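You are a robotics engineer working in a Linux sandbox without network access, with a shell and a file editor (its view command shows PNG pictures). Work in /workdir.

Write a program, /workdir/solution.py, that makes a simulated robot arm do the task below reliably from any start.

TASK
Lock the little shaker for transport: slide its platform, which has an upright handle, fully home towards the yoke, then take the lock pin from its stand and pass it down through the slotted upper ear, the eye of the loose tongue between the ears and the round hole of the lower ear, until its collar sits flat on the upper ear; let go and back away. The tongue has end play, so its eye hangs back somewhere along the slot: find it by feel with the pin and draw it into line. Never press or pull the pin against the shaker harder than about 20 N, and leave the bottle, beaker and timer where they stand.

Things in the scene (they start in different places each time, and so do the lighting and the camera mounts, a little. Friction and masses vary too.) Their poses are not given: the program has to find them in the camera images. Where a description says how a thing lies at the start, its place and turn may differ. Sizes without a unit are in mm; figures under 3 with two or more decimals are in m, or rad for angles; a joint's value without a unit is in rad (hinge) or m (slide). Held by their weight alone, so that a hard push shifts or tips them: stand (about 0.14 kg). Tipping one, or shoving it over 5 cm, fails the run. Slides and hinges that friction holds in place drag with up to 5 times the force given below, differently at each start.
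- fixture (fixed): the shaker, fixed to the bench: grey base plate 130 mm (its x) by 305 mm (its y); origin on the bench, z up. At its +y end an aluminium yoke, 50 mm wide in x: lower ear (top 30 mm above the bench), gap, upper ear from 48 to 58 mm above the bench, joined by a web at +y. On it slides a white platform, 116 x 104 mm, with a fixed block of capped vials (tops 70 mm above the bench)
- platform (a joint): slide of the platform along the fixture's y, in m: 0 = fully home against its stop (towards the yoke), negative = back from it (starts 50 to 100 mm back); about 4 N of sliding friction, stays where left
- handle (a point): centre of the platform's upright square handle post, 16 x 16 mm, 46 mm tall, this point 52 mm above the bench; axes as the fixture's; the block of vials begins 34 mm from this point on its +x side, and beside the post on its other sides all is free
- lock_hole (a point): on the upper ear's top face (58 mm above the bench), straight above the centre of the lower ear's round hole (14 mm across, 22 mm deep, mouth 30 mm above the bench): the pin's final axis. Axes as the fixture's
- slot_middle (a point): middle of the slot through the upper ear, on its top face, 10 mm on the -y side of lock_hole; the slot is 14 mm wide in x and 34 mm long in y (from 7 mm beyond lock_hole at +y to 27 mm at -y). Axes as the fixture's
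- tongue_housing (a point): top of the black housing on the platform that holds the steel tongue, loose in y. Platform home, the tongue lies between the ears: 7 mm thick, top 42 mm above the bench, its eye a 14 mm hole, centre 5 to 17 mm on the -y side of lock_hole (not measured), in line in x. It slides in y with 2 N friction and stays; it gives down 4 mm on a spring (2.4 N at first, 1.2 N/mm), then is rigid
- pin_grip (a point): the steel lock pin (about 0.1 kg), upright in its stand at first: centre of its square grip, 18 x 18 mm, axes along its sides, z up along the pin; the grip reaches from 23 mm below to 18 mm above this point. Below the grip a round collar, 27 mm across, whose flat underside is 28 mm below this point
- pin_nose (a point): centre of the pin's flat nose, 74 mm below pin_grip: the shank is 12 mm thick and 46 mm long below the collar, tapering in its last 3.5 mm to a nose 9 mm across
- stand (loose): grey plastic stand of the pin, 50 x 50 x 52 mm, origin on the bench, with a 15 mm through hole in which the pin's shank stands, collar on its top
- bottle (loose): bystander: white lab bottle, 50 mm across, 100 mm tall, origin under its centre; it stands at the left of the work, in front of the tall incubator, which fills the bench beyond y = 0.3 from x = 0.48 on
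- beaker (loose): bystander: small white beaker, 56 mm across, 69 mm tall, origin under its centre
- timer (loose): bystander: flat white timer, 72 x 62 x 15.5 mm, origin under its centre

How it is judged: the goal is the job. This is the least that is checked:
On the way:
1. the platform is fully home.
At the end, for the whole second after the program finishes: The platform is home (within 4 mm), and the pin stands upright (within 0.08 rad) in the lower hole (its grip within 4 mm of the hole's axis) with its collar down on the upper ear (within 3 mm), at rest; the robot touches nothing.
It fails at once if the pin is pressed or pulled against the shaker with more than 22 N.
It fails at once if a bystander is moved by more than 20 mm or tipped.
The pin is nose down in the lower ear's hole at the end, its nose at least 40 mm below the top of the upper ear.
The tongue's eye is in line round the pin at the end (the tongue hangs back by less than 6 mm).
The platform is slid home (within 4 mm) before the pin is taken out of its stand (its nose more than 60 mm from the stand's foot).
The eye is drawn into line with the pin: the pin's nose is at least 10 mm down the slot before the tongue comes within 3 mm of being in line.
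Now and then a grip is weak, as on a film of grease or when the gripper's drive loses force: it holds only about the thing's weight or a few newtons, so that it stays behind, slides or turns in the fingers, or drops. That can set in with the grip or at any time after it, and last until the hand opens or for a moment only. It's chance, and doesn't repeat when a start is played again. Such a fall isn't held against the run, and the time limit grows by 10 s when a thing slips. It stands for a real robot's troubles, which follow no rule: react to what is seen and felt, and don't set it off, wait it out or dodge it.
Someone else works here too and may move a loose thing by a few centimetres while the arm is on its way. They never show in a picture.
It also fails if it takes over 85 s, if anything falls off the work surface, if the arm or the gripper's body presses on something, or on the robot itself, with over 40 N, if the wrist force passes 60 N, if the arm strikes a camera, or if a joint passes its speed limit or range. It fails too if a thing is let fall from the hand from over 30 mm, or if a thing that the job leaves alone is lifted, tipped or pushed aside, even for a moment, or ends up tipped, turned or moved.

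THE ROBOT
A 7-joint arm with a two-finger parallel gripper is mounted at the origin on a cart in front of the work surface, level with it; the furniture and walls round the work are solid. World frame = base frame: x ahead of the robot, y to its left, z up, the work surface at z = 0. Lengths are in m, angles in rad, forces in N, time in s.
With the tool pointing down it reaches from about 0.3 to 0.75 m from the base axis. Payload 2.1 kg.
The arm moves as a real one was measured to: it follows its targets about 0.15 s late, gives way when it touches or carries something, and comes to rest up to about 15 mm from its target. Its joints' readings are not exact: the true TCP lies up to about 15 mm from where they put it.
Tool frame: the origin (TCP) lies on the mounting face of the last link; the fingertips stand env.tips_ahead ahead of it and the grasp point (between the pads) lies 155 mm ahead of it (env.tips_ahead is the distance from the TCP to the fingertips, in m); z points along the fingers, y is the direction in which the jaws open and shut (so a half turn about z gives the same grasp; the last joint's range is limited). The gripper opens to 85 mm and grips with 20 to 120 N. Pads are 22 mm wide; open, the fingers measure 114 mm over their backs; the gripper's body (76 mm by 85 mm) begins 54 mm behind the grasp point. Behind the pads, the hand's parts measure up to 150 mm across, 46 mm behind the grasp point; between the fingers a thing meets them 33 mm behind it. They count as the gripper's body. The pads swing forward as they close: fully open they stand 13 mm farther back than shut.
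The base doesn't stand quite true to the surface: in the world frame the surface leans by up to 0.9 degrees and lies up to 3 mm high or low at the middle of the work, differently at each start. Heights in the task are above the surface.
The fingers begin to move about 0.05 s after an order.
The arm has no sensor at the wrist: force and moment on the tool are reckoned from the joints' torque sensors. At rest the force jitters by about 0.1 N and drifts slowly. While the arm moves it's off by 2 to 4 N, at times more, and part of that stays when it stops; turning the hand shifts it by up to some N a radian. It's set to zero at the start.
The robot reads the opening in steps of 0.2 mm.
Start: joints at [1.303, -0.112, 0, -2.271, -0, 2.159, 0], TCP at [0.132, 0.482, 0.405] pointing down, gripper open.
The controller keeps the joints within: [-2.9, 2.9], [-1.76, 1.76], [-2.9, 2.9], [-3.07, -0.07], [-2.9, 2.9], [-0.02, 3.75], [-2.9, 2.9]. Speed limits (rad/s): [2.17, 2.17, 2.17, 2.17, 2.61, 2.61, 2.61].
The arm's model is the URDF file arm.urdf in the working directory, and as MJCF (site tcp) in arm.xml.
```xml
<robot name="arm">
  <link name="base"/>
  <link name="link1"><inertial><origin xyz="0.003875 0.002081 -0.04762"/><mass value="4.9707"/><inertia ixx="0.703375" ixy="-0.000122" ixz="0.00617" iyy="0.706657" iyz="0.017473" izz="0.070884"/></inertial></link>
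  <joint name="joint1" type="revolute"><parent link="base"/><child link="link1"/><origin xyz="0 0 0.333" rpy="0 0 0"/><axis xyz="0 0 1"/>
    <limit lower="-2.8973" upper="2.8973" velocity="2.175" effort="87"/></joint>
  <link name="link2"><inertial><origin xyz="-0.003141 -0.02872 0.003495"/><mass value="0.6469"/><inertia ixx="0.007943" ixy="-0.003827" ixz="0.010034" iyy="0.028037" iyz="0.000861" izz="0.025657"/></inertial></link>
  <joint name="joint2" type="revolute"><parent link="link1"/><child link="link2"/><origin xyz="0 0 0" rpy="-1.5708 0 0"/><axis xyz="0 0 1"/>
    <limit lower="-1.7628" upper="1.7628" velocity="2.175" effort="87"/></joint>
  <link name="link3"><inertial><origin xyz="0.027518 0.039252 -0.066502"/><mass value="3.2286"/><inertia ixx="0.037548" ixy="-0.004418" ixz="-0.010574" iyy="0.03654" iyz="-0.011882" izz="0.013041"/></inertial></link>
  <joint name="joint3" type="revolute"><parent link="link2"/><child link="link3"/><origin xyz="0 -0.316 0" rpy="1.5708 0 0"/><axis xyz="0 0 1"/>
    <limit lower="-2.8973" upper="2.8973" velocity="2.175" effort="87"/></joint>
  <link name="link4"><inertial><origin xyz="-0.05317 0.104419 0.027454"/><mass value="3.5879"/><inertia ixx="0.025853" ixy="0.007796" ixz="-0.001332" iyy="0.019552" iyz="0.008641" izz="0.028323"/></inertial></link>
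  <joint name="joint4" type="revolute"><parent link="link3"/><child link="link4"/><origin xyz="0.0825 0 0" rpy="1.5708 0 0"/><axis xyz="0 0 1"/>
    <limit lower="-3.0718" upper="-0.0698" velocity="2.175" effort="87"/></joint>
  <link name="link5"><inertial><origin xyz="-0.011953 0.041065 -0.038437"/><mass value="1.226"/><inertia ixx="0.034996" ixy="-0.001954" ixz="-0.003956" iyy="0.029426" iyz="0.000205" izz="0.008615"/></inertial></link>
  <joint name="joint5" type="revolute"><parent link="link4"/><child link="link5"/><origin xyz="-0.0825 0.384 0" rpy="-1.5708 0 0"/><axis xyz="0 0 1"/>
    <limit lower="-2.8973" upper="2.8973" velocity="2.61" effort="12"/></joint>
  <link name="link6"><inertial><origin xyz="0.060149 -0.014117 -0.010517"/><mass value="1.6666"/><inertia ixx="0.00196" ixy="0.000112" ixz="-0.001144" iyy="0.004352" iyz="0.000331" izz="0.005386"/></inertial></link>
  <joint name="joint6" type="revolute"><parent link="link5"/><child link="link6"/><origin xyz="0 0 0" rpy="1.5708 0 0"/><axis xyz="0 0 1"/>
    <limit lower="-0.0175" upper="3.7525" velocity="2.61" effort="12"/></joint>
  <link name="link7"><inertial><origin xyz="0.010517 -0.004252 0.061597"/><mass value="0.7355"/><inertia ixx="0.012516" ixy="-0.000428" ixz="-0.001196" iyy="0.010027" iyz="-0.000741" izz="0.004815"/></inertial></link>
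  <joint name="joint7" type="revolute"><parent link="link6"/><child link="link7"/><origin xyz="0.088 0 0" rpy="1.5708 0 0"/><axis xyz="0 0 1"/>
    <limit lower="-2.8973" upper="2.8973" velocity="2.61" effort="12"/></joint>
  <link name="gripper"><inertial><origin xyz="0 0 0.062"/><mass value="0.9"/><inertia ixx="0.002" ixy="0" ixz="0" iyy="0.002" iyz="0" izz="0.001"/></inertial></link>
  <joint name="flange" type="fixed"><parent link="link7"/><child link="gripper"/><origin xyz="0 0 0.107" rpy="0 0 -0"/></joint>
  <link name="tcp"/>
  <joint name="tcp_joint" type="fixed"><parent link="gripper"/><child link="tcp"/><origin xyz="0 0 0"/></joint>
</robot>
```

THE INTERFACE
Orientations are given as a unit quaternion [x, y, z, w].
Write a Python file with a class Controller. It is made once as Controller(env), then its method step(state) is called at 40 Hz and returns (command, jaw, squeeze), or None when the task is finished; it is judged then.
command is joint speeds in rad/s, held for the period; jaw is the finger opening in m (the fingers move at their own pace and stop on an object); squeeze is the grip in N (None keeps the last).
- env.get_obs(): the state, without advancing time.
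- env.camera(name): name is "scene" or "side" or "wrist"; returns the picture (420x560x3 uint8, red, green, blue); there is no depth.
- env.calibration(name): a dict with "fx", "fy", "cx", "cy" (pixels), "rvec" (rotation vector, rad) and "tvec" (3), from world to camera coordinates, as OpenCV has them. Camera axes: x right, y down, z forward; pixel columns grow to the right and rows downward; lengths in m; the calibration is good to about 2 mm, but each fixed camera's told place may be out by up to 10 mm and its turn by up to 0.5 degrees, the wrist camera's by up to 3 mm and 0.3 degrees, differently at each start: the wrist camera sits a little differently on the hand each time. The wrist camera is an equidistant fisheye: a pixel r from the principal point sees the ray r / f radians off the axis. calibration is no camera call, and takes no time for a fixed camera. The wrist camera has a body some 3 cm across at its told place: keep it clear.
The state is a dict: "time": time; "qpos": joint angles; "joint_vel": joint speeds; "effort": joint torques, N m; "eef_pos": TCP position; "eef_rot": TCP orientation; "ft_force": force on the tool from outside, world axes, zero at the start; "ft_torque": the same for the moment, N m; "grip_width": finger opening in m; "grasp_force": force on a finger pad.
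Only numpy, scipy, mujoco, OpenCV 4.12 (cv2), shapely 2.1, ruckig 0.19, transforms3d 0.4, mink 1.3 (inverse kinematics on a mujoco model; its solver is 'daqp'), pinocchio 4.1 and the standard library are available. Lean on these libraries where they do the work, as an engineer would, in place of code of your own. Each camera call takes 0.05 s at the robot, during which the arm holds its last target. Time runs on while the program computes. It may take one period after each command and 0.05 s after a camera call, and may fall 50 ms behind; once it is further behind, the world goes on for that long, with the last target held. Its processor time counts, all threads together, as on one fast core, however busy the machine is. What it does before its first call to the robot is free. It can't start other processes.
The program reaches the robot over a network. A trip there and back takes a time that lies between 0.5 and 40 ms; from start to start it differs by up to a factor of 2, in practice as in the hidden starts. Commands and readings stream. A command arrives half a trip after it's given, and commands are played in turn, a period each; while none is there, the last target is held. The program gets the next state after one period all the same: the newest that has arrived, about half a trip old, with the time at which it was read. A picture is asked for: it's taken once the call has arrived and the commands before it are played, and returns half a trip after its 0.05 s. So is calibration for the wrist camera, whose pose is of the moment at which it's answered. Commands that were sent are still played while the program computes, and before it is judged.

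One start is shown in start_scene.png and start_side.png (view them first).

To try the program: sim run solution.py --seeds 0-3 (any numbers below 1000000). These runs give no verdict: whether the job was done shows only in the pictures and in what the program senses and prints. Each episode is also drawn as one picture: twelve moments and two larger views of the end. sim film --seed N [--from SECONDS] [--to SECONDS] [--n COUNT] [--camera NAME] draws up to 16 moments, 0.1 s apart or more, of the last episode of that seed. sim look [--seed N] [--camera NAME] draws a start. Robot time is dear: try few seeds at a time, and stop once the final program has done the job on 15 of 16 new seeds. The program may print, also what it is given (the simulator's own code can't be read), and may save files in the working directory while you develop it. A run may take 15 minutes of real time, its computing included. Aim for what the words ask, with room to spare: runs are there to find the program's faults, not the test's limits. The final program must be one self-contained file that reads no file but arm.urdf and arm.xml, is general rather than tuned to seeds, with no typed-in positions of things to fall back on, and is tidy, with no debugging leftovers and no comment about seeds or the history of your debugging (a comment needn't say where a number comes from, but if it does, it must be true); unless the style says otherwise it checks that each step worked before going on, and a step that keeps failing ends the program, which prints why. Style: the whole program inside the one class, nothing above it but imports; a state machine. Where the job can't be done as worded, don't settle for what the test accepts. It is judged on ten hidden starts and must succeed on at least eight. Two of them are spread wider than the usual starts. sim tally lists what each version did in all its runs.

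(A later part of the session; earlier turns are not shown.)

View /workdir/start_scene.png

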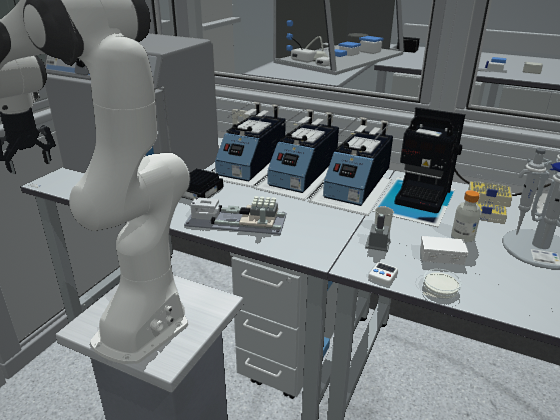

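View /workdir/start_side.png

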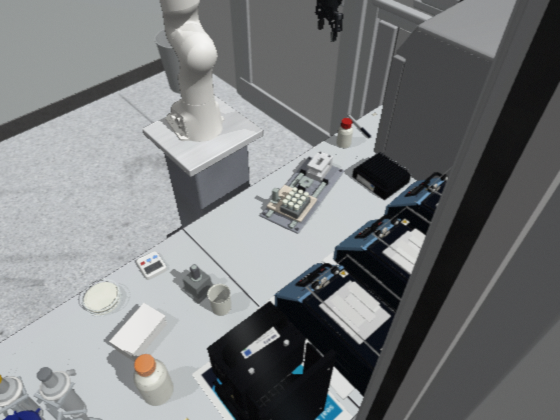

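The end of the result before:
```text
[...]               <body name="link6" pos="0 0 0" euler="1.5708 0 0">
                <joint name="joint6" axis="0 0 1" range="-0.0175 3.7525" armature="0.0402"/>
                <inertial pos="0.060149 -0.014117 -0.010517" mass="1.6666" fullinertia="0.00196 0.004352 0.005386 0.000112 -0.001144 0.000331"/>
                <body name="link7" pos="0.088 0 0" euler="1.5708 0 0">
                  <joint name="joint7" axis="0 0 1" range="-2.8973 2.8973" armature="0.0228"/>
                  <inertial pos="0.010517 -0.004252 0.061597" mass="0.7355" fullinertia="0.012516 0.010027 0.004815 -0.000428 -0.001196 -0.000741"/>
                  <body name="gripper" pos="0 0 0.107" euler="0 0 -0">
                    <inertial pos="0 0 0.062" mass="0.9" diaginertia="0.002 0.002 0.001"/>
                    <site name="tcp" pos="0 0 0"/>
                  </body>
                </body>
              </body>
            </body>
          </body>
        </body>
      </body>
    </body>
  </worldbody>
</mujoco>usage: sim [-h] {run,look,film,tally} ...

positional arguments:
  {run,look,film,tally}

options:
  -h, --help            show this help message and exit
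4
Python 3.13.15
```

```bash
cd /workdir; sim run --help; sim look --help; sim film --help; for s in 0 1 2 3; do sim look --seed $s; done; sim look --seed 0 --camera wrist; ls pics; pip list 2>/dev/null
```

```text
usage: sim run [-h] [--seeds SEEDS] [--film] program

positional arguments:
  program

options:
  -h, --help     show this help message and exit
  --seeds SEEDS
  --film
usage: sim look [-h] [--seed SEED] [--camera CAMERA]

options:
  -h, --help       show this help message and exit
  --seed SEED
  --camera CAMERA
usage: sim film [-h] [--seed SEED] [--from START] [--to STOP] [--n N]
                [--camera CAMERA]

options:
  -h, --help       show this help message and exit
  --seed SEED
  --from START
  --to STOP
  --n N
  --camera CAMERA
picture: /workdir/pics/look_1.png
picture: /workdir/pics/look_2.png
picture: /workdir/pics/look_3.png
picture: /workdir/pics/look_4.png
picture: /workdir/pics/look_5.png
look_1.png
look_2.png
look_3.png
look_4.png
look_5.png
```

View /workdir/pics/look_1.png

View /workdir/pics/look_2.png

View /workdir/pics/look_5.png

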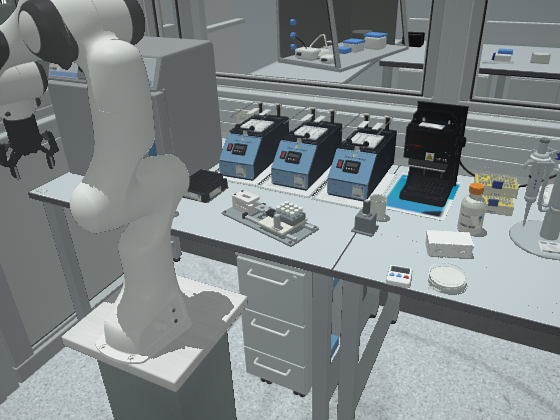

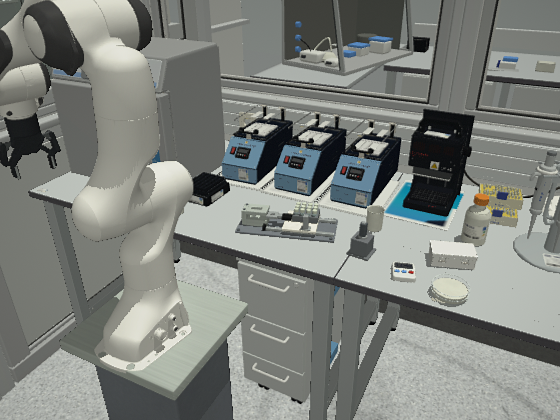

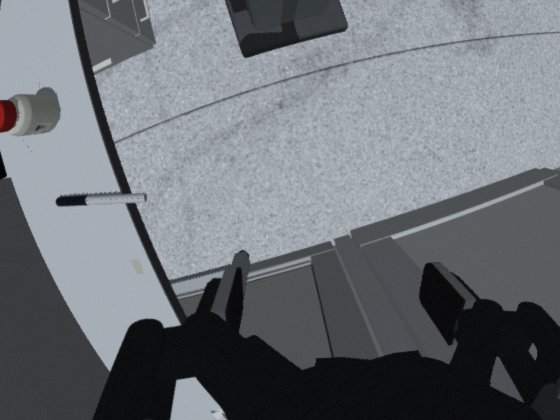

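```bash
cd /workdir; mkdir -p dev data; cat > dev/e0.py <<'E'
import numpy as np, cv2
from scipy.spatial.transform import Rotation as Ro
class Controller:
    def __init__(s, env):
        s.env=env
        o=env.get_obs(); print(o, env.tips_ahead, dir(env))
        for n in ['scene','side','wrist']:
            c=env.calibration(n); R=Ro.from_rotvec(c['rvec']).as_matrix(); p=-R.T@c['tvec']; print(n,c,p)
        Rt=Ro.from_quat(o['eef_rot']).as_matrix()
        print(Rt, Rt.T@(p-o['eef_pos']), Rt.T@R.T)
    def step(s,st): return None
E
sim run dev/e0.py --seeds 0-1
```

```text
seed 0: ran (1.32 s)
  peaks (forces smoothed over 0.04 s; joint_speed as a share of its limit): {'wrist_N': 0.05, 'joint_speed': 0.0}
  printed:
    {'time': 0.0, 'qpos': array([ 1.30298654e+00, -1.09880120e-01,  2.63957683e-05, -2.27055606e+00,
           -1.72156477e-07,  2.15922543e+00,  2.58389159e-05]), 'joint_vel': array([-1.23533150e-03, -2.38529350e-05, -9.26720791e-04,  8.80119081e-05,
            5.10445441e-04,  1.37475648e-03,  1.96631336e-04]), 'effort': array([ -0.06770854, -26.74477141,  -0.18310342,  22.53274907,
             0.5728706 ,   2.47261804,  -0.05511997]), 'eef_pos': array([0.13234828, 0.48236637, 0.40396754]), 'eef_rot': array([ 7.95178846e-01,  6.06374535e-01, -5.75778369e-04,  4.41001270e-04]), 'ft_force': array([0., 0., 0.]), 'ft_torque': array([-0.00186037, -0.00120336, -0.00279829]), 'grasp_force': 0.0, 'grip_width': 0.085462} 0.1734 ['MotionError', '__class__', '__delattr__', '__dict__', '__dir__', '__doc__', '__eq__', '__format__', '__ge__', '__getattribute__', '__getstate__', '__gt__', '__hash__', '__init__', '__init_subclass__', '__le__', '__lt__', '__module__', '__ne__', '__new__', '__reduce__', '__reduce_ex__', '__repr__', '__setattr__', '__sizeof__', '__str__', '__subclasshook__', '__weakref__', 'calibration', 'camera', 'get_obs', 'tips_ahead']
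    scene {'fx': 480.80189346219663, 'fy': 480.80189346219663, 'cx': 284.62727236910945, 'cy': 204.65254058959013, 'rvec': array([ 1.78725982, -1.16262278,  0.64421863]), 'tvec': array([-0.30374399,  0.2697225 ,  1.15568211])} [-0.66008425 -0.68176432  0.77465992]
    side {'fx': 462.92262136822893, 'fy': 462.92262136822893, 'cx': 273.0225379197978, 'cy': 207.45608104145123, 'rvec': array([ 2.22635885,  0.98299528, -0.39498993]), 'tvec': array([-0.25824622, -0.26054667,  1.66141893])} [ 1.15651639 -0.68794922  1.04119367]
    wrist {'fx': 325.19226210127806, 'fy': 325.19226210127806, 'cx': 281.4079349733481, 'cy': 207.79006691123004, 'rvec': array([-0.40932809, -3.04317719, -0.44521533]), 'tvec': array([ 0.02331725, -0.5155985 ,  0.23488303])} [0.13514408 0.4053857  0.37276541]
    [[ 2.64619183e-01  9.64352914e-01 -3.80869678e-04]
     [ 9.64351898e-01 -2.64619458e-01 -1.39962444e-03]
     [-1.45051744e-03  3.07508051e-06 -9.99998948e-01]] [-0.07345137  0.02306663  0.03130878] [[-3.56477471e-04  9.57661741e-01  2.87895575e-01]
     [-9.99999893e-01 -4.26617934e-04  1.80892813e-04]
     [ 2.96055542e-04 -2.87895479e-01  9.57661791e-01]]
seed 1: ran (1.32 s)
  peaks (forces smoothed over 0.04 s; joint_speed as a share of its limit): {'wrist_N': 0.04, 'joint_speed': 0.0}
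  printed:
    {'time': 0.0, 'qpos': array([ 1.30300302e+00, -1.09850069e-01,  3.43187068e-05, -2.27056757e+00,
            4.71293569e-06,  2.15927233e+00, -6.79045791e-06]), 'joint_vel': array([-9.79528733e-04,  7.84626563e-06,  1.62626468e-03,  1.86557519e-03,
            8.72881266e-04,  1.13301691e-03,  6.24259785e-04]), 'effort': array([ -0.33374488, -26.43901407,  -0.46929754,  22.64565327,
             0.58015854,   2.50081537,  -0.05368863]), 'eef_pos': array([0.13233741, 0.48237377, 0.40395142]), 'eef_rot': array([ 7.95162393e-01,  6.06396114e-01, -5.74620682e-04,  4.38106510e-04]), 'ft_force': array([0., 0., 0.]), 'ft_torque': array([ 0.00276138, -0.00631792,  0.00186922]), 'grasp_force': 0.0, 'grip_width': 0.085462} 0.1734 ['MotionError', '__class__', '__delattr__', '__dict__', '__dir__', '__doc__', '__eq__', '__format__', '__ge__', '__getattribute__', '__getstate__', '__gt__', '__hash__', '__init__', '__init_subclass__', '__le__', '__lt__', '__module__', '__ne__', '__new__', '__reduce__', '__reduce_ex__', '__repr__', '__setattr__', '__sizeof__', '__str__', '__subclasshook__', '__weakref__', 'calibration', 'camera', 'get_obs', 'tips_ahead']
    scene {'fx': 480.80189346219663, 'fy': 480.80189346219663, 'cx': 284.62727236910945, 'cy': 204.65254058959013, 'rvec': array([ 1.81791945, -1.13889204,  0.6592291 ]), 'tvec': array([-0.30000792,  0.27984889,  1.13367981])} [-0.6326623  -0.65508242  0.79003513]
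    side {'fx': 462.92262136822893, 'fy': 462.92262136822893, 'cx': 273.0225379197978, 'cy': 207.45608104145123, 'rvec': array([ 2.23593629,  1.01615838, -0.41111638]), 'tvec': array([-0.24371735, -0.29159986,  1.6855665 ])} [ 1.18715493 -0.67378347  1.05935928]
    wrist {'fx': 325.19226210127806, 'fy': 325.19226210127806, 'cx': 281.4079349733481, 'cy': 207.79006691123004, 'rvec': array([-0.40928181, -3.04318671, -0.44520592]), 'tvec': array([ 0.02331969, -0.51559741,  0.23487957])} [0.13513361 0.40539176 0.37275909]
    [[ 2.64566845e-01  9.64367273e-01 -3.82501342e-04]
     [ 9.64366266e-01 -2.64567122e-01 -1.39362714e-03]
     [-1.44516568e-03 -1.63855064e-07 -9.99998956e-01]] [-0.07345399  0.02306348  0.03129851] [[-3.32408208e-04  9.57665163e-01  2.87884221e-01]
     [-9.99999899e-01 -4.05458872e-04  1.94125480e-04]
     [ 3.02632421e-04 -2.87884127e-01  9.57665201e-01]]
2 run
```

```bash
cd /workdir; cat > dev/e1.py <<'E'
import numpy as np, cv2, mujoco, pickle, time, glob
from scipy.spatial.transform import Rotation as Ro
class Controller:
    def __init__(s, env):
        s.env=env; s.m=mujoco.MjModel.from_xml_path('arm.xml'); s.d=mujoco.MjData(s.m)
        s.st=env.get_obs(); s.q=np.array(s.st['qpos']); s.g=s.run(); s.shots=[]; s.log=[]
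        s.n=len(glob.glob('data/e1_*.pkl'))
    def fk(s,q):
        s.d.qpos[:]=q; mujoco.mj_kinematics(s.m,s.d); mujoco.mj_comPos(s.m,s.d)
        J=np.zeros((6,7)); mujoco.mj_jacSite(s.m,s.d,J[:3],J[3:],0)
        return s.d.site_xpos[0].copy(), s.d.site_xmat[0].reshape(3,3).copy(), J
    def ik(s,p,R,q):
        q=q.copy()
        for i in range(50):
            p0,R0,J=s.fk(q); e=np.r_[p-p0,Ro.from_matrix(R@R0.T).as_rotvec()]
            Ji=np.linalg.pinv(J); z=np.zeros(7); z[2]=-q[2]
            dq=Ji@e+(np.eye(7)-Ji@J)@z*.5; q+=dq*min(1,.3/np.abs(dq).max())
        return q
    def go(s,p,yaw,T):
        R=Ro.from_euler('z',yaw).as_matrix()@np.diag([1,-1,-1.])
        q0=s.q.copy(); q1=s.ik(np.array(p),R,q0); n=int(T*40)
        for i in range(1,n+1):
            u=i/n; u=u**3*(10-15*u+6*u*u); q=q0+(q1-q0)*u; v=(q-s.q)*40; s.q=q; yield v
        for i in range(24): yield np.zeros(7)
        print(np.round(s.st['eef_pos']-p,4), np.round(s.st['qpos']-s.q,4), np.round(s.st['ft_force'],2))
    def shot(s,n):
        s.shots.append(dict(name=n,img=s.env.camera(n),cal=s.env.calibration(n),st=s.st))
    def run(s):
        s.shot('scene'); s.shot('side')
        for p,y,T in [((.40,.0,.42),0,2.2),((.42,-.13,.42),0,1),((.42,-.27,.40),0,1),((.46,-.27,.33),0,1),((.46,-.05,.33),0,1.2),((.46,.08,.33),0,1)]:
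            yield from s.go(p,y,T); s.shot('wrist')
        s.shot('scene'); s.shot('side')
        pickle.dump(dict(shots=s.shots,log=s.log),open(f'data/e1_{s.n}_{int(time.time()*1000)%100000}.pkl','wb'))
    def step(s,st):
        s.st=st; s.log.append((st,s.q.copy()))
        try: return next(s.g),.085,None
        except StopIteration: return None
E
sim run dev/e1.py --seeds 0-1; ls data pics
```

```text
seed 0: ran (13.09 s)
  peaks (forces smoothed over 0.04 s; joint_speed as a share of its limit): {'wrist_N': 1.94, 'joint_speed': 0.51}
  printed:
    [ 0.0042 -0.0003 -0.0021] [ 0.0146  0.0141 -0.0154  0.004   0.      0.0191 -0.0221] [ 5.74 -6.08 -1.15]
    [-0.0031  0.0013 -0.002 ] [ 0.0113 -0.0082 -0.0104 -0.0134  0.      0.0057  0.0161] [ 5.46 -6.19 -0.91]
    [-0.0025  0.0014 -0.002 ] [ 0.0074 -0.0041 -0.0077 -0.008   0.     -0.0048  0.0155] [ 5.75 -6.41 -0.82]
    [-0.0036 -0.0006 -0.0013] [-0.0059 -0.0038  0.0015 -0.006   0.     -0.0091 -0.0245] [ 6.56 -6.04 -1.1 ]
    [ 0.0025 -0.0016 -0.0014] [-0.0156  0.0131  0.0129  0.017   0.     -0.0263 -0.0212] [ 5.94 -6.58 -0.58]
    [-0.0008 -0.0006 -0.0009] [-0.0108  0.0014  0.01    0.0034 -0.     -0.0188 -0.0209] [ 5.03 -6.55 -1.79]
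seed 1: ran (13.12 s)
  peaks (forces smoothed over 0.04 s; joint_speed as a share of its limit): {'wrist_N': 1.96, 'joint_speed': 0.51}
  printed:
    [ 0.0042 -0.0003 -0.0021] [ 0.0145  0.014  -0.0154  0.004   0.      0.019  -0.022 ] [-6.16  1.76 -0.76]
    [-0.0031  0.0013 -0.002 ] [ 0.0113 -0.0082 -0.0104 -0.0134  0.      0.0056  0.0162] [-6.88  1.23 -1.06]
    [-0.0025  0.0014 -0.002 ] [ 0.0074 -0.0041 -0.0077 -0.008   0.     -0.0048  0.0155] [-7.19  0.53  0.34]
    [-0.0036 -0.0006 -0.0013] [-0.0059 -0.0038  0.0015 -0.0059 -0.     -0.0091 -0.0245] [-6.17  0.67  0.43]
    [ 0.0025 -0.0015 -0.0014] [-0.0156  0.0131  0.0129  0.017  -0.     -0.0264 -0.0212] [-5.43  1.42  0.49]
    [-0.0009 -0.0006 -0.0009] [-0.0109  0.0013  0.01    0.0034  0.     -0.0189 -0.0209] [-4.97  0.34 -0.37]
seed 0 drawn, picture: /workdir/pics/film_4_0.png
seed 1 drawn, picture: /workdir/pics/film_4_1.png
2 run
data:
e1_0_14646.pkl
e1_0_14925.pkl

pics:
film_4_0.png
film_4_1.png
look_1.png
look_2.png
look_3.png
look_4.png
look_5.png
```

```bash
cd /workdir; cat > dev/mont.py <<'E'
import sys,pickle,numpy as np,cv2
d=pickle.load(open(sys.argv[1],'rb'))
im=[s['img'][:,:,::-1] for s in d['shots'] if s['name']=='wrist']
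while len(im)%3: im.append(im[0]*0)
cv2.imwrite(sys.argv[2],np.vstack([np.hstack(im[i:i+3]) for i in range(0,len(im),3)]))
E
python dev/mont.py data/e1_0_14646.pkl pics/a.png;python dev/mont.py data/e1_0_14925.pkl pics/b.png
```

View /workdir/pics/a.png

View /workdir/pics/b.png

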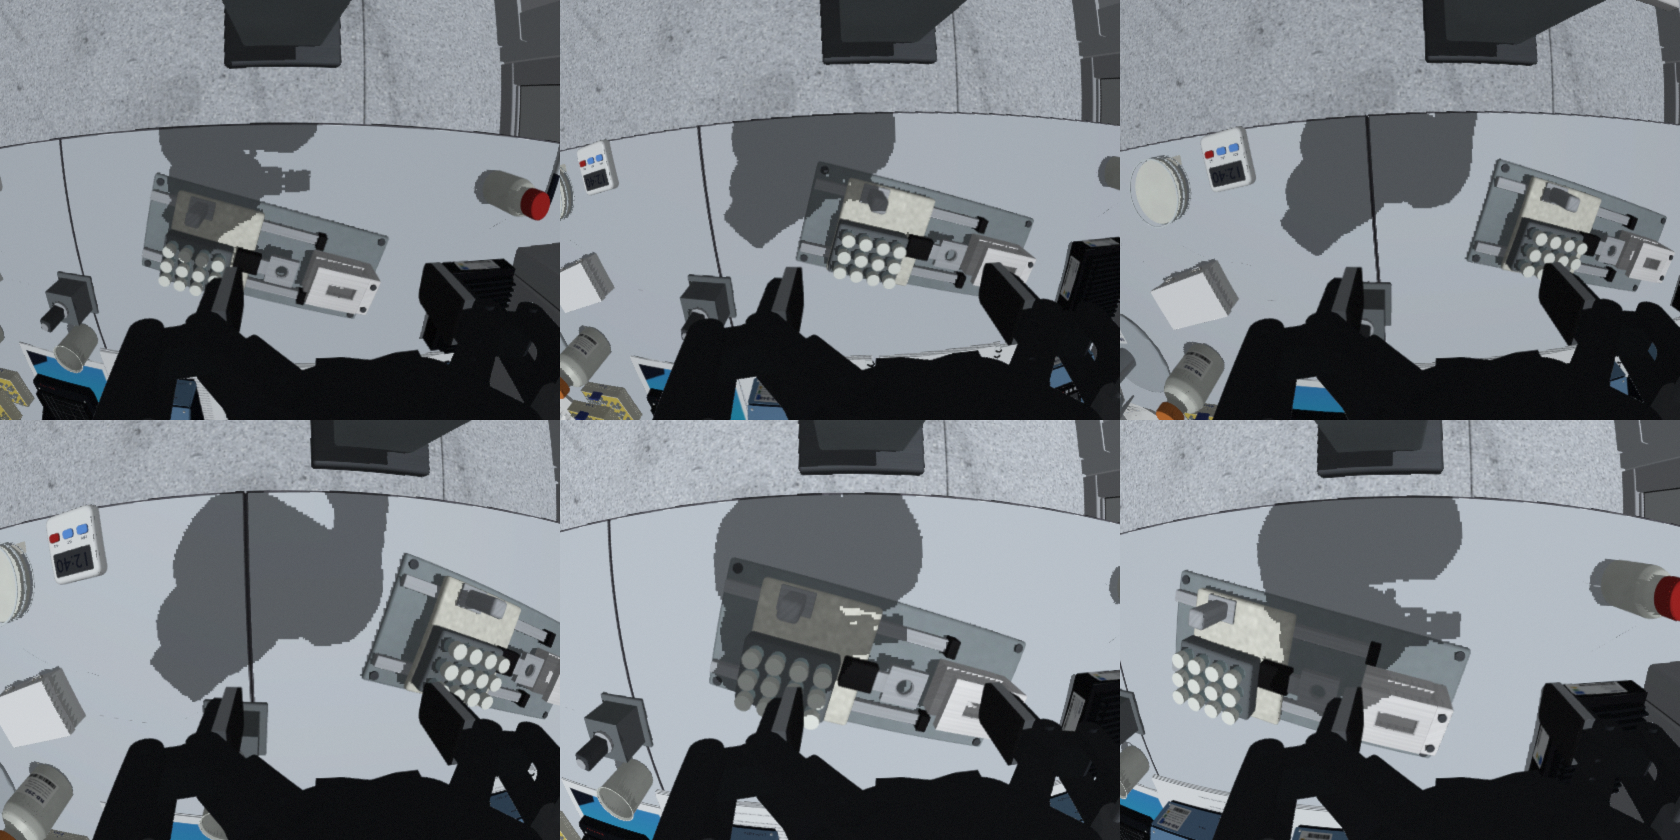

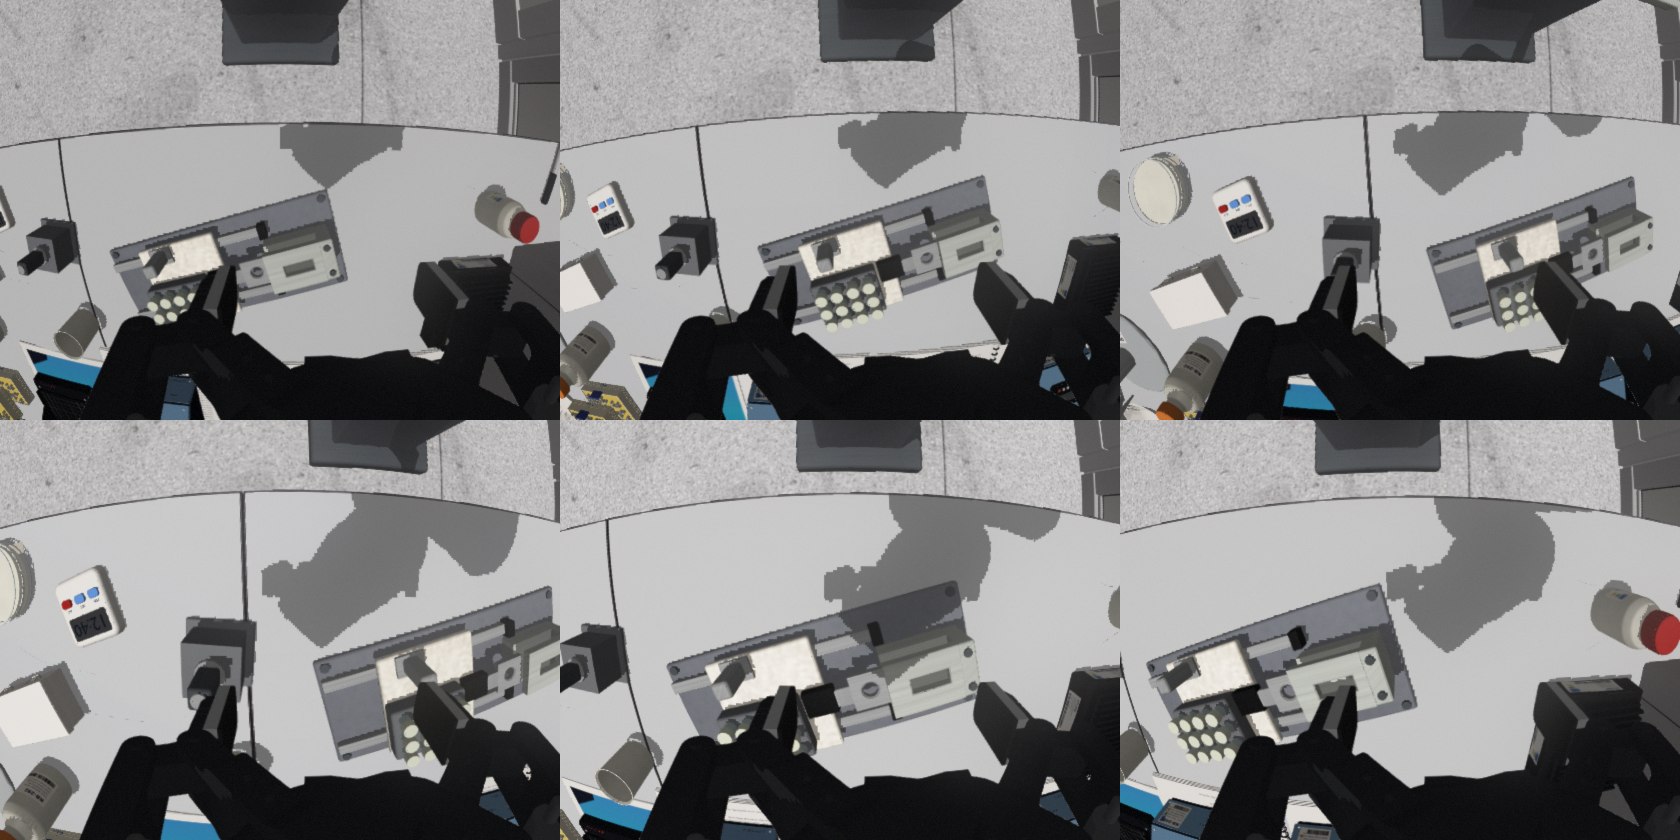

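```bash
cd /workdir; for s in $(seq 10 25); do sim look --seed $s --camera side >/dev/null; done; python - <<'E'
import cv2,numpy as np
im=[cv2.resize(cv2.imread(f'pics/look_{i}.png')[110:350,110:400],None,fx=1.6,fy=1.6,interpolation=cv2.INTER_CUBIC) for i in range(6,22)]
cv2.imwrite('pics/a.png',np.vstack([np.hstack(im[i:i+4]) for i in range(0,16,4)]))
E
cat > dev/lib.py <<'E'
import numpy as np,cv2,pickle
from scipy.spatial.transform import Rotation as Ro
def proj(cal,P,fish=True):
    c=P@Ro.from_rotvec(cal['rvec']).as_matrix().T+cal['tvec']
    if fish:
        r=np.hypot(c[...,0],c[...,1])+1e-12; k=np.arctan2(r,c[...,2])/r
    else: k=1/c[...,2]
    return np.stack([cal['cx']+cal['fx']*k*c[...,0],cal['cy']+cal['fy']*k*c[...,1]],-1)
def ortho(s,z,x0,x1,y0,y1,res):
    X,Y=np.meshgrid(np.arange(x0,x1,res),np.arange(y0,y1,res),indexing='ij')
    uv=proj(s['cal'],np.stack([X,Y,X*0+z],-1),s['name']=='wrist').astype('f')
    return cv2.remap(s['img'],uv[...,0],uv[...,1],cv2.INTER_CUBIC)
E
python - <<'E'
import sys; sys.path.insert(0,'dev')
from lib import *
d=pickle.load(open('data/e1_0_14925.pkl','rb'))['shots']
im=[ortho(d[i],0,.25,.85,-.55,.45,.001)[:,:,::-1] for i in (1,3)]
for m in im:
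  for x in range(50,600,100): cv2.line(m,(0,x),(1000,x),(0,255,0),1); cv2.putText(m,str(250+x),(0,x),0,.5,(0,0,255)) if 0 else None
E
python - <<'E'
import sys; sys.path.insert(0,'dev')
from lib import *
d=pickle.load(open('data/e1_0_14925.pkl','rb'))['shots']
im=[ortho(d[i],0,.25,.85,-.55,.45,.001)[:,:,::-1].copy() for i in (1,3)]
for m in im:
  for x in range(50,600,100): cv2.line(m,(0,x),(1000,x),(0,255,0),1); cv2.putText(m,str(250+x),(0,x),0,.5,(0,0,255))
  for y in range(50,1000,100): cv2.line(m,(y,0),(y,600),(0,255,0),1); cv2.putText(m,str(y-550),(y,15),0,.5,(0,0,255))
cv2.imwrite('pics/b.png',np.vstack(im))
E
```

View /workdir/pics/a.png

View /workdir/pics/b.png

```text
Traceback (most recent call last):
  File "<stdin>", line 6, in <module>
cv2.error: OpenCV(4.12.0) :-1: error: (-5:Bad argument) in function 'line'
> Overload resolution failed:
>  - Layout of the output array img is incompatible with cv::Mat
>  - Expected Ptr<cv::UMat> for argument 'img'
```

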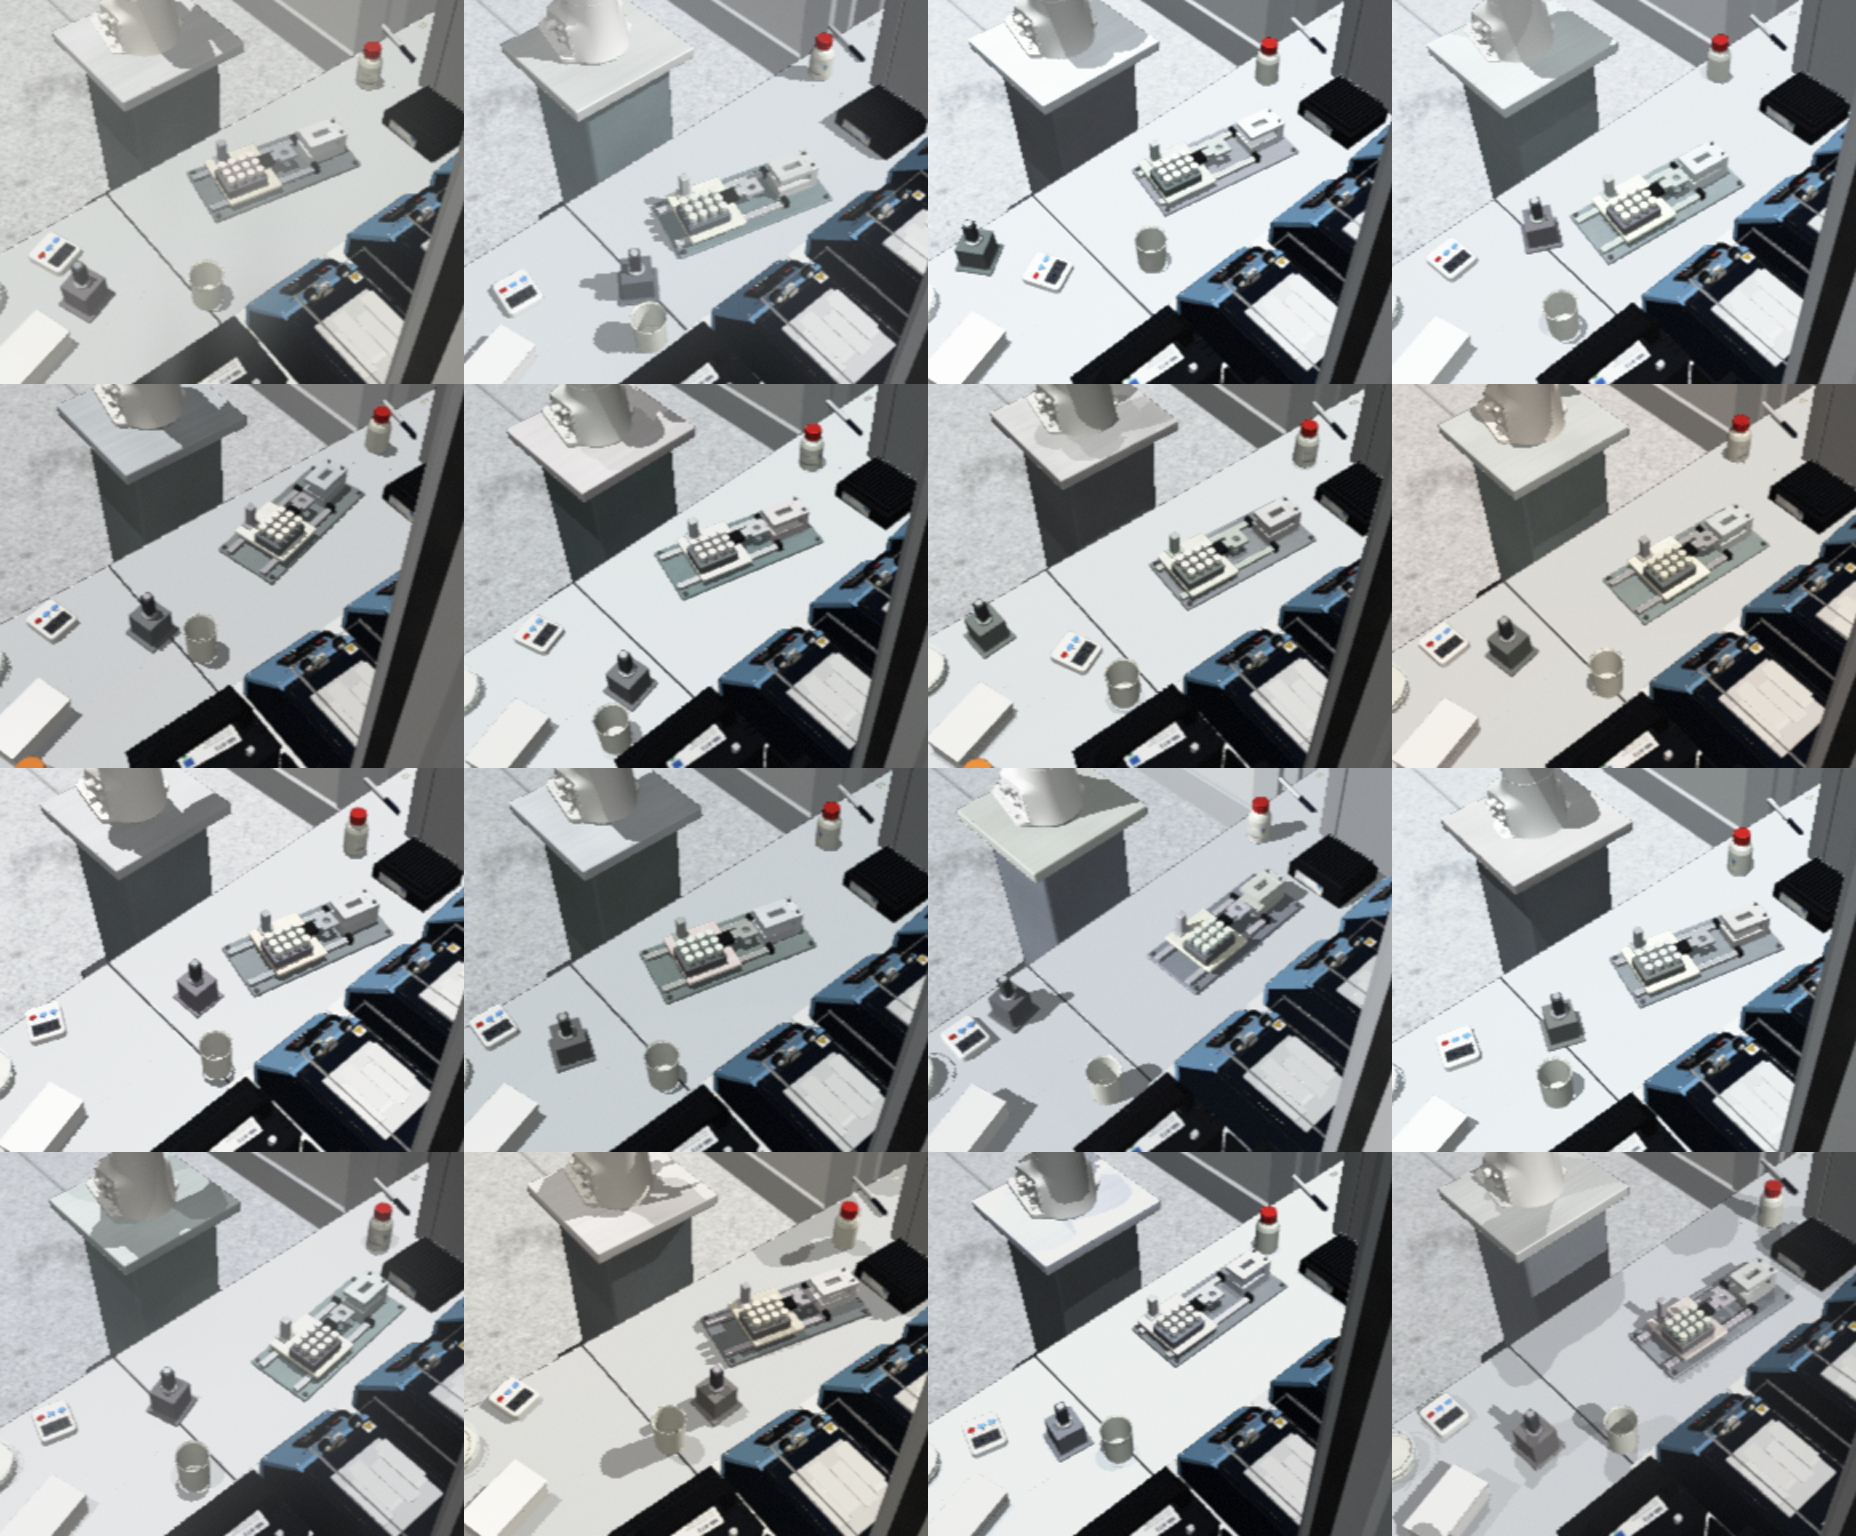

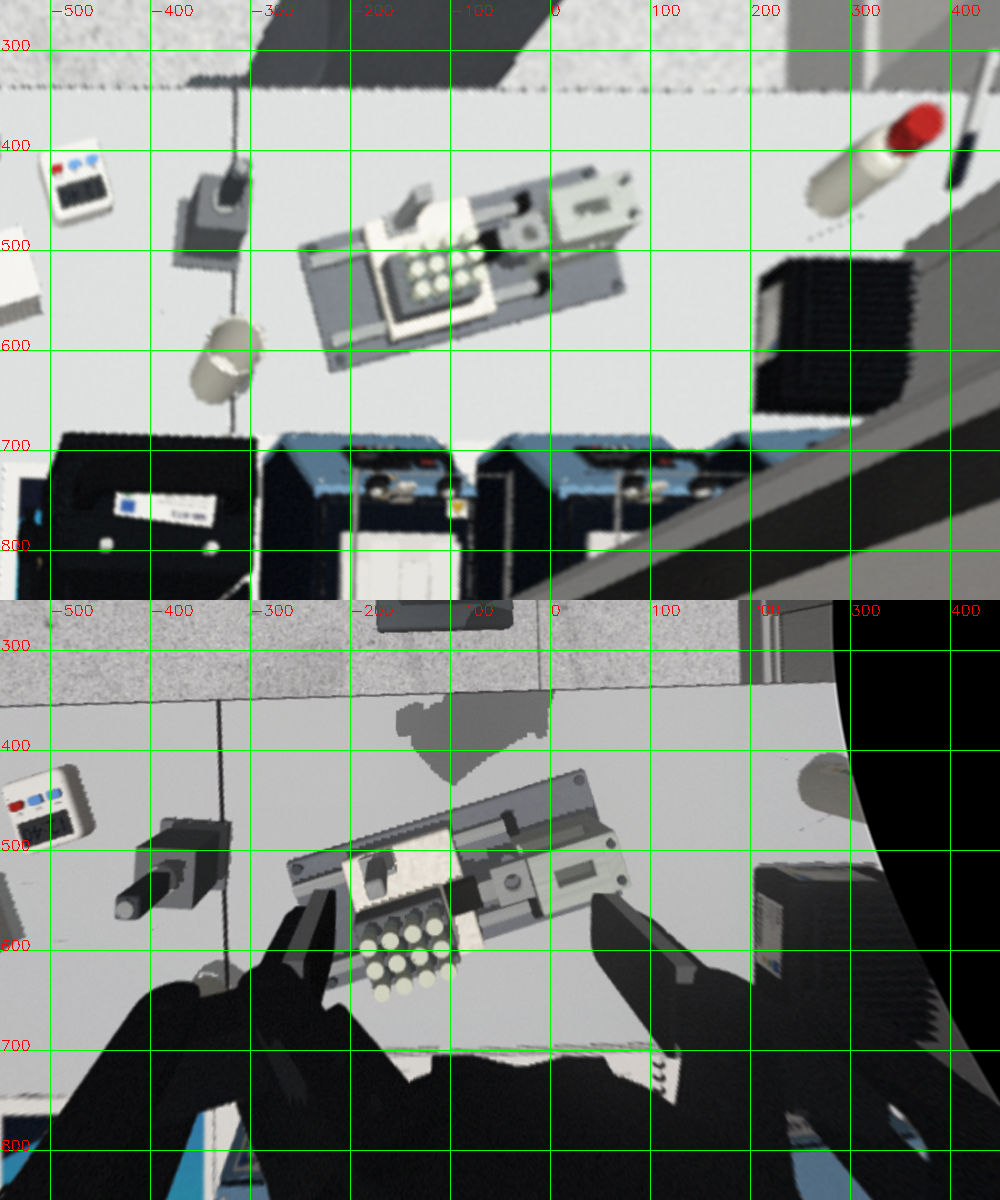

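```bash
cd /workdir; python - <<'E'
s=open('dev/e1.py').read()
a=s.index("        for p,y,T in"); b=s.index("        s.shot('scene'); s.shot('side')\n        pickle")
s=s[:a]+'''        for p,y,T in [((.55,-.02,.42),0,2.4),((.55,-.25,.42),0,1.2),((.52,-.36,.33),0,1.2),((.54,-.30,.31),0,1),((.49,-.40,.31),-.6,1.2),((.56,-.14,.31),.28,1.6),((.55,-.05,.30),.28,1),((.53,.02,.30),.28,1),((.47,.0,.28),.28,1),((.50,-.08,.28),.28,1),((.52,-.12,.33),-1.2,1.6),((.5,-.02,.33),1.6,2.6)]:
            yield from s.go(p,y,T); s.shot('wrist')
        yield from s.go((.5,-.02,.33),.28,1.6)
        for w in (.05,.018,0.):
            s.jaw=w
            for i in range(35): yield np.zeros(7)
            s.shot('wrist')
        for ax in range(3):
            for sg in (1,-1,-1,1):
                for i in range(40):
                    J=s.fk(s.q)[2]; e=np.zeros(6); e[ax]=sg*.012; v=np.linalg.pinv(J)@e; s.q=s.q+v/40; yield v
'''+s[b:]
s=s.replace("e1_","e2_").replace("next(s.g),.085","next(s.g),s.jaw").replace("s.env=env;","s.env=env; s.jaw=.085;")
open('dev/e2.py','w').write(s)
E
sim run dev/e2.py --seeds 1; python dev/mont.py data/e2_*.pkl pics/a.png
```

View /workdir/pics/a.png

```text
seed 1: ran (43.81 s, 0.06 s of it while the program computed)
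  peaks (forces smoothed over 0.04 s; joint_speed as a share of its limit): {'wrist_N': 1.76, 'joint_speed': 0.71}
  printed:
    [-0.0038  0.0001 -0.0016] [ 0.0154 -0.0152 -0.0155 -0.029   0.      0.0393 -0.0154] [-6.85  1.63 -0.66]
    [-0.0025  0.0021 -0.0019] [ 0.0112 -0.0133 -0.0101 -0.0285  0.      0.0385  0.0151] [-6.67  0.23 -0.3 ]
    [-0.0031  0.002  -0.0006] [ 0.0076 -0.0075 -0.0083 -0.0101  0.     -0.0095  0.0166] [-6.26  1.38 -0.36]
    [ 0.0018 -0.0016 -0.0013] [-0.0068  0.0115  0.0062  0.019   0.     -0.0276 -0.0229] [-5.34 -0.26  0.98]
    [-0.0045  0.0015  0.0001] [ 0.0039 -0.0116 -0.0069 -0.0163 -0.     -0.0005 -0.0239] [-7.66  2.89 -0.38]
    [ 0.004  -0.001  -0.0027] [-0.0146  0.0184  0.015   0.0246  0.     -0.0287  0.0174] [-4.92  0.06  0.87]
    [ 0.0039 -0.0011 -0.0027] [-0.0132  0.0178  0.0119  0.0231  0.     -0.0278 -0.022 ] [-4.4   0.64 -0.86]
    [ 0.0038 -0.0003 -0.0025] [-0.0115  0.0169  0.0107  0.0217 -0.     -0.0272 -0.0226] [-4.97 -0.66 -0.93]
    [ 0.0031  0.0018 -0.0022] [ 0.0042  0.0146 -0.0004  0.0182 -0.     -0.0258  0.0152] [-3.89  0.41 -0.25]
    [-0.0035  0.0003 -0.0006] [ 0.0055 -0.008  -0.006  -0.0144 -0.      0.0113  0.0173] [-4.73 -1.31  0.28]
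    [ 0.0002  0.0003 -0.0047] [ 0.0066  0.0053 -0.0059 -0.0121 -0.      0.037  -0.0219] [-7.36  6.56 -0.03]
    [ 0.0043 -0.0011 -0.0038] [-0.0069  0.0189  0.0051  0.0129  0.      0.0029  0.0165] [ 1.84  1.4  -0.29]
    [ 0.0043 -0.0011 -0.0034] [-0.0069  0.018   0.0051  0.0129  0.      0.0029 -0.0234] [-4.22 -0.99 -0.42]
seed 1 drawn, picture: /workdir/pics/film_5_1.png
1 run
```

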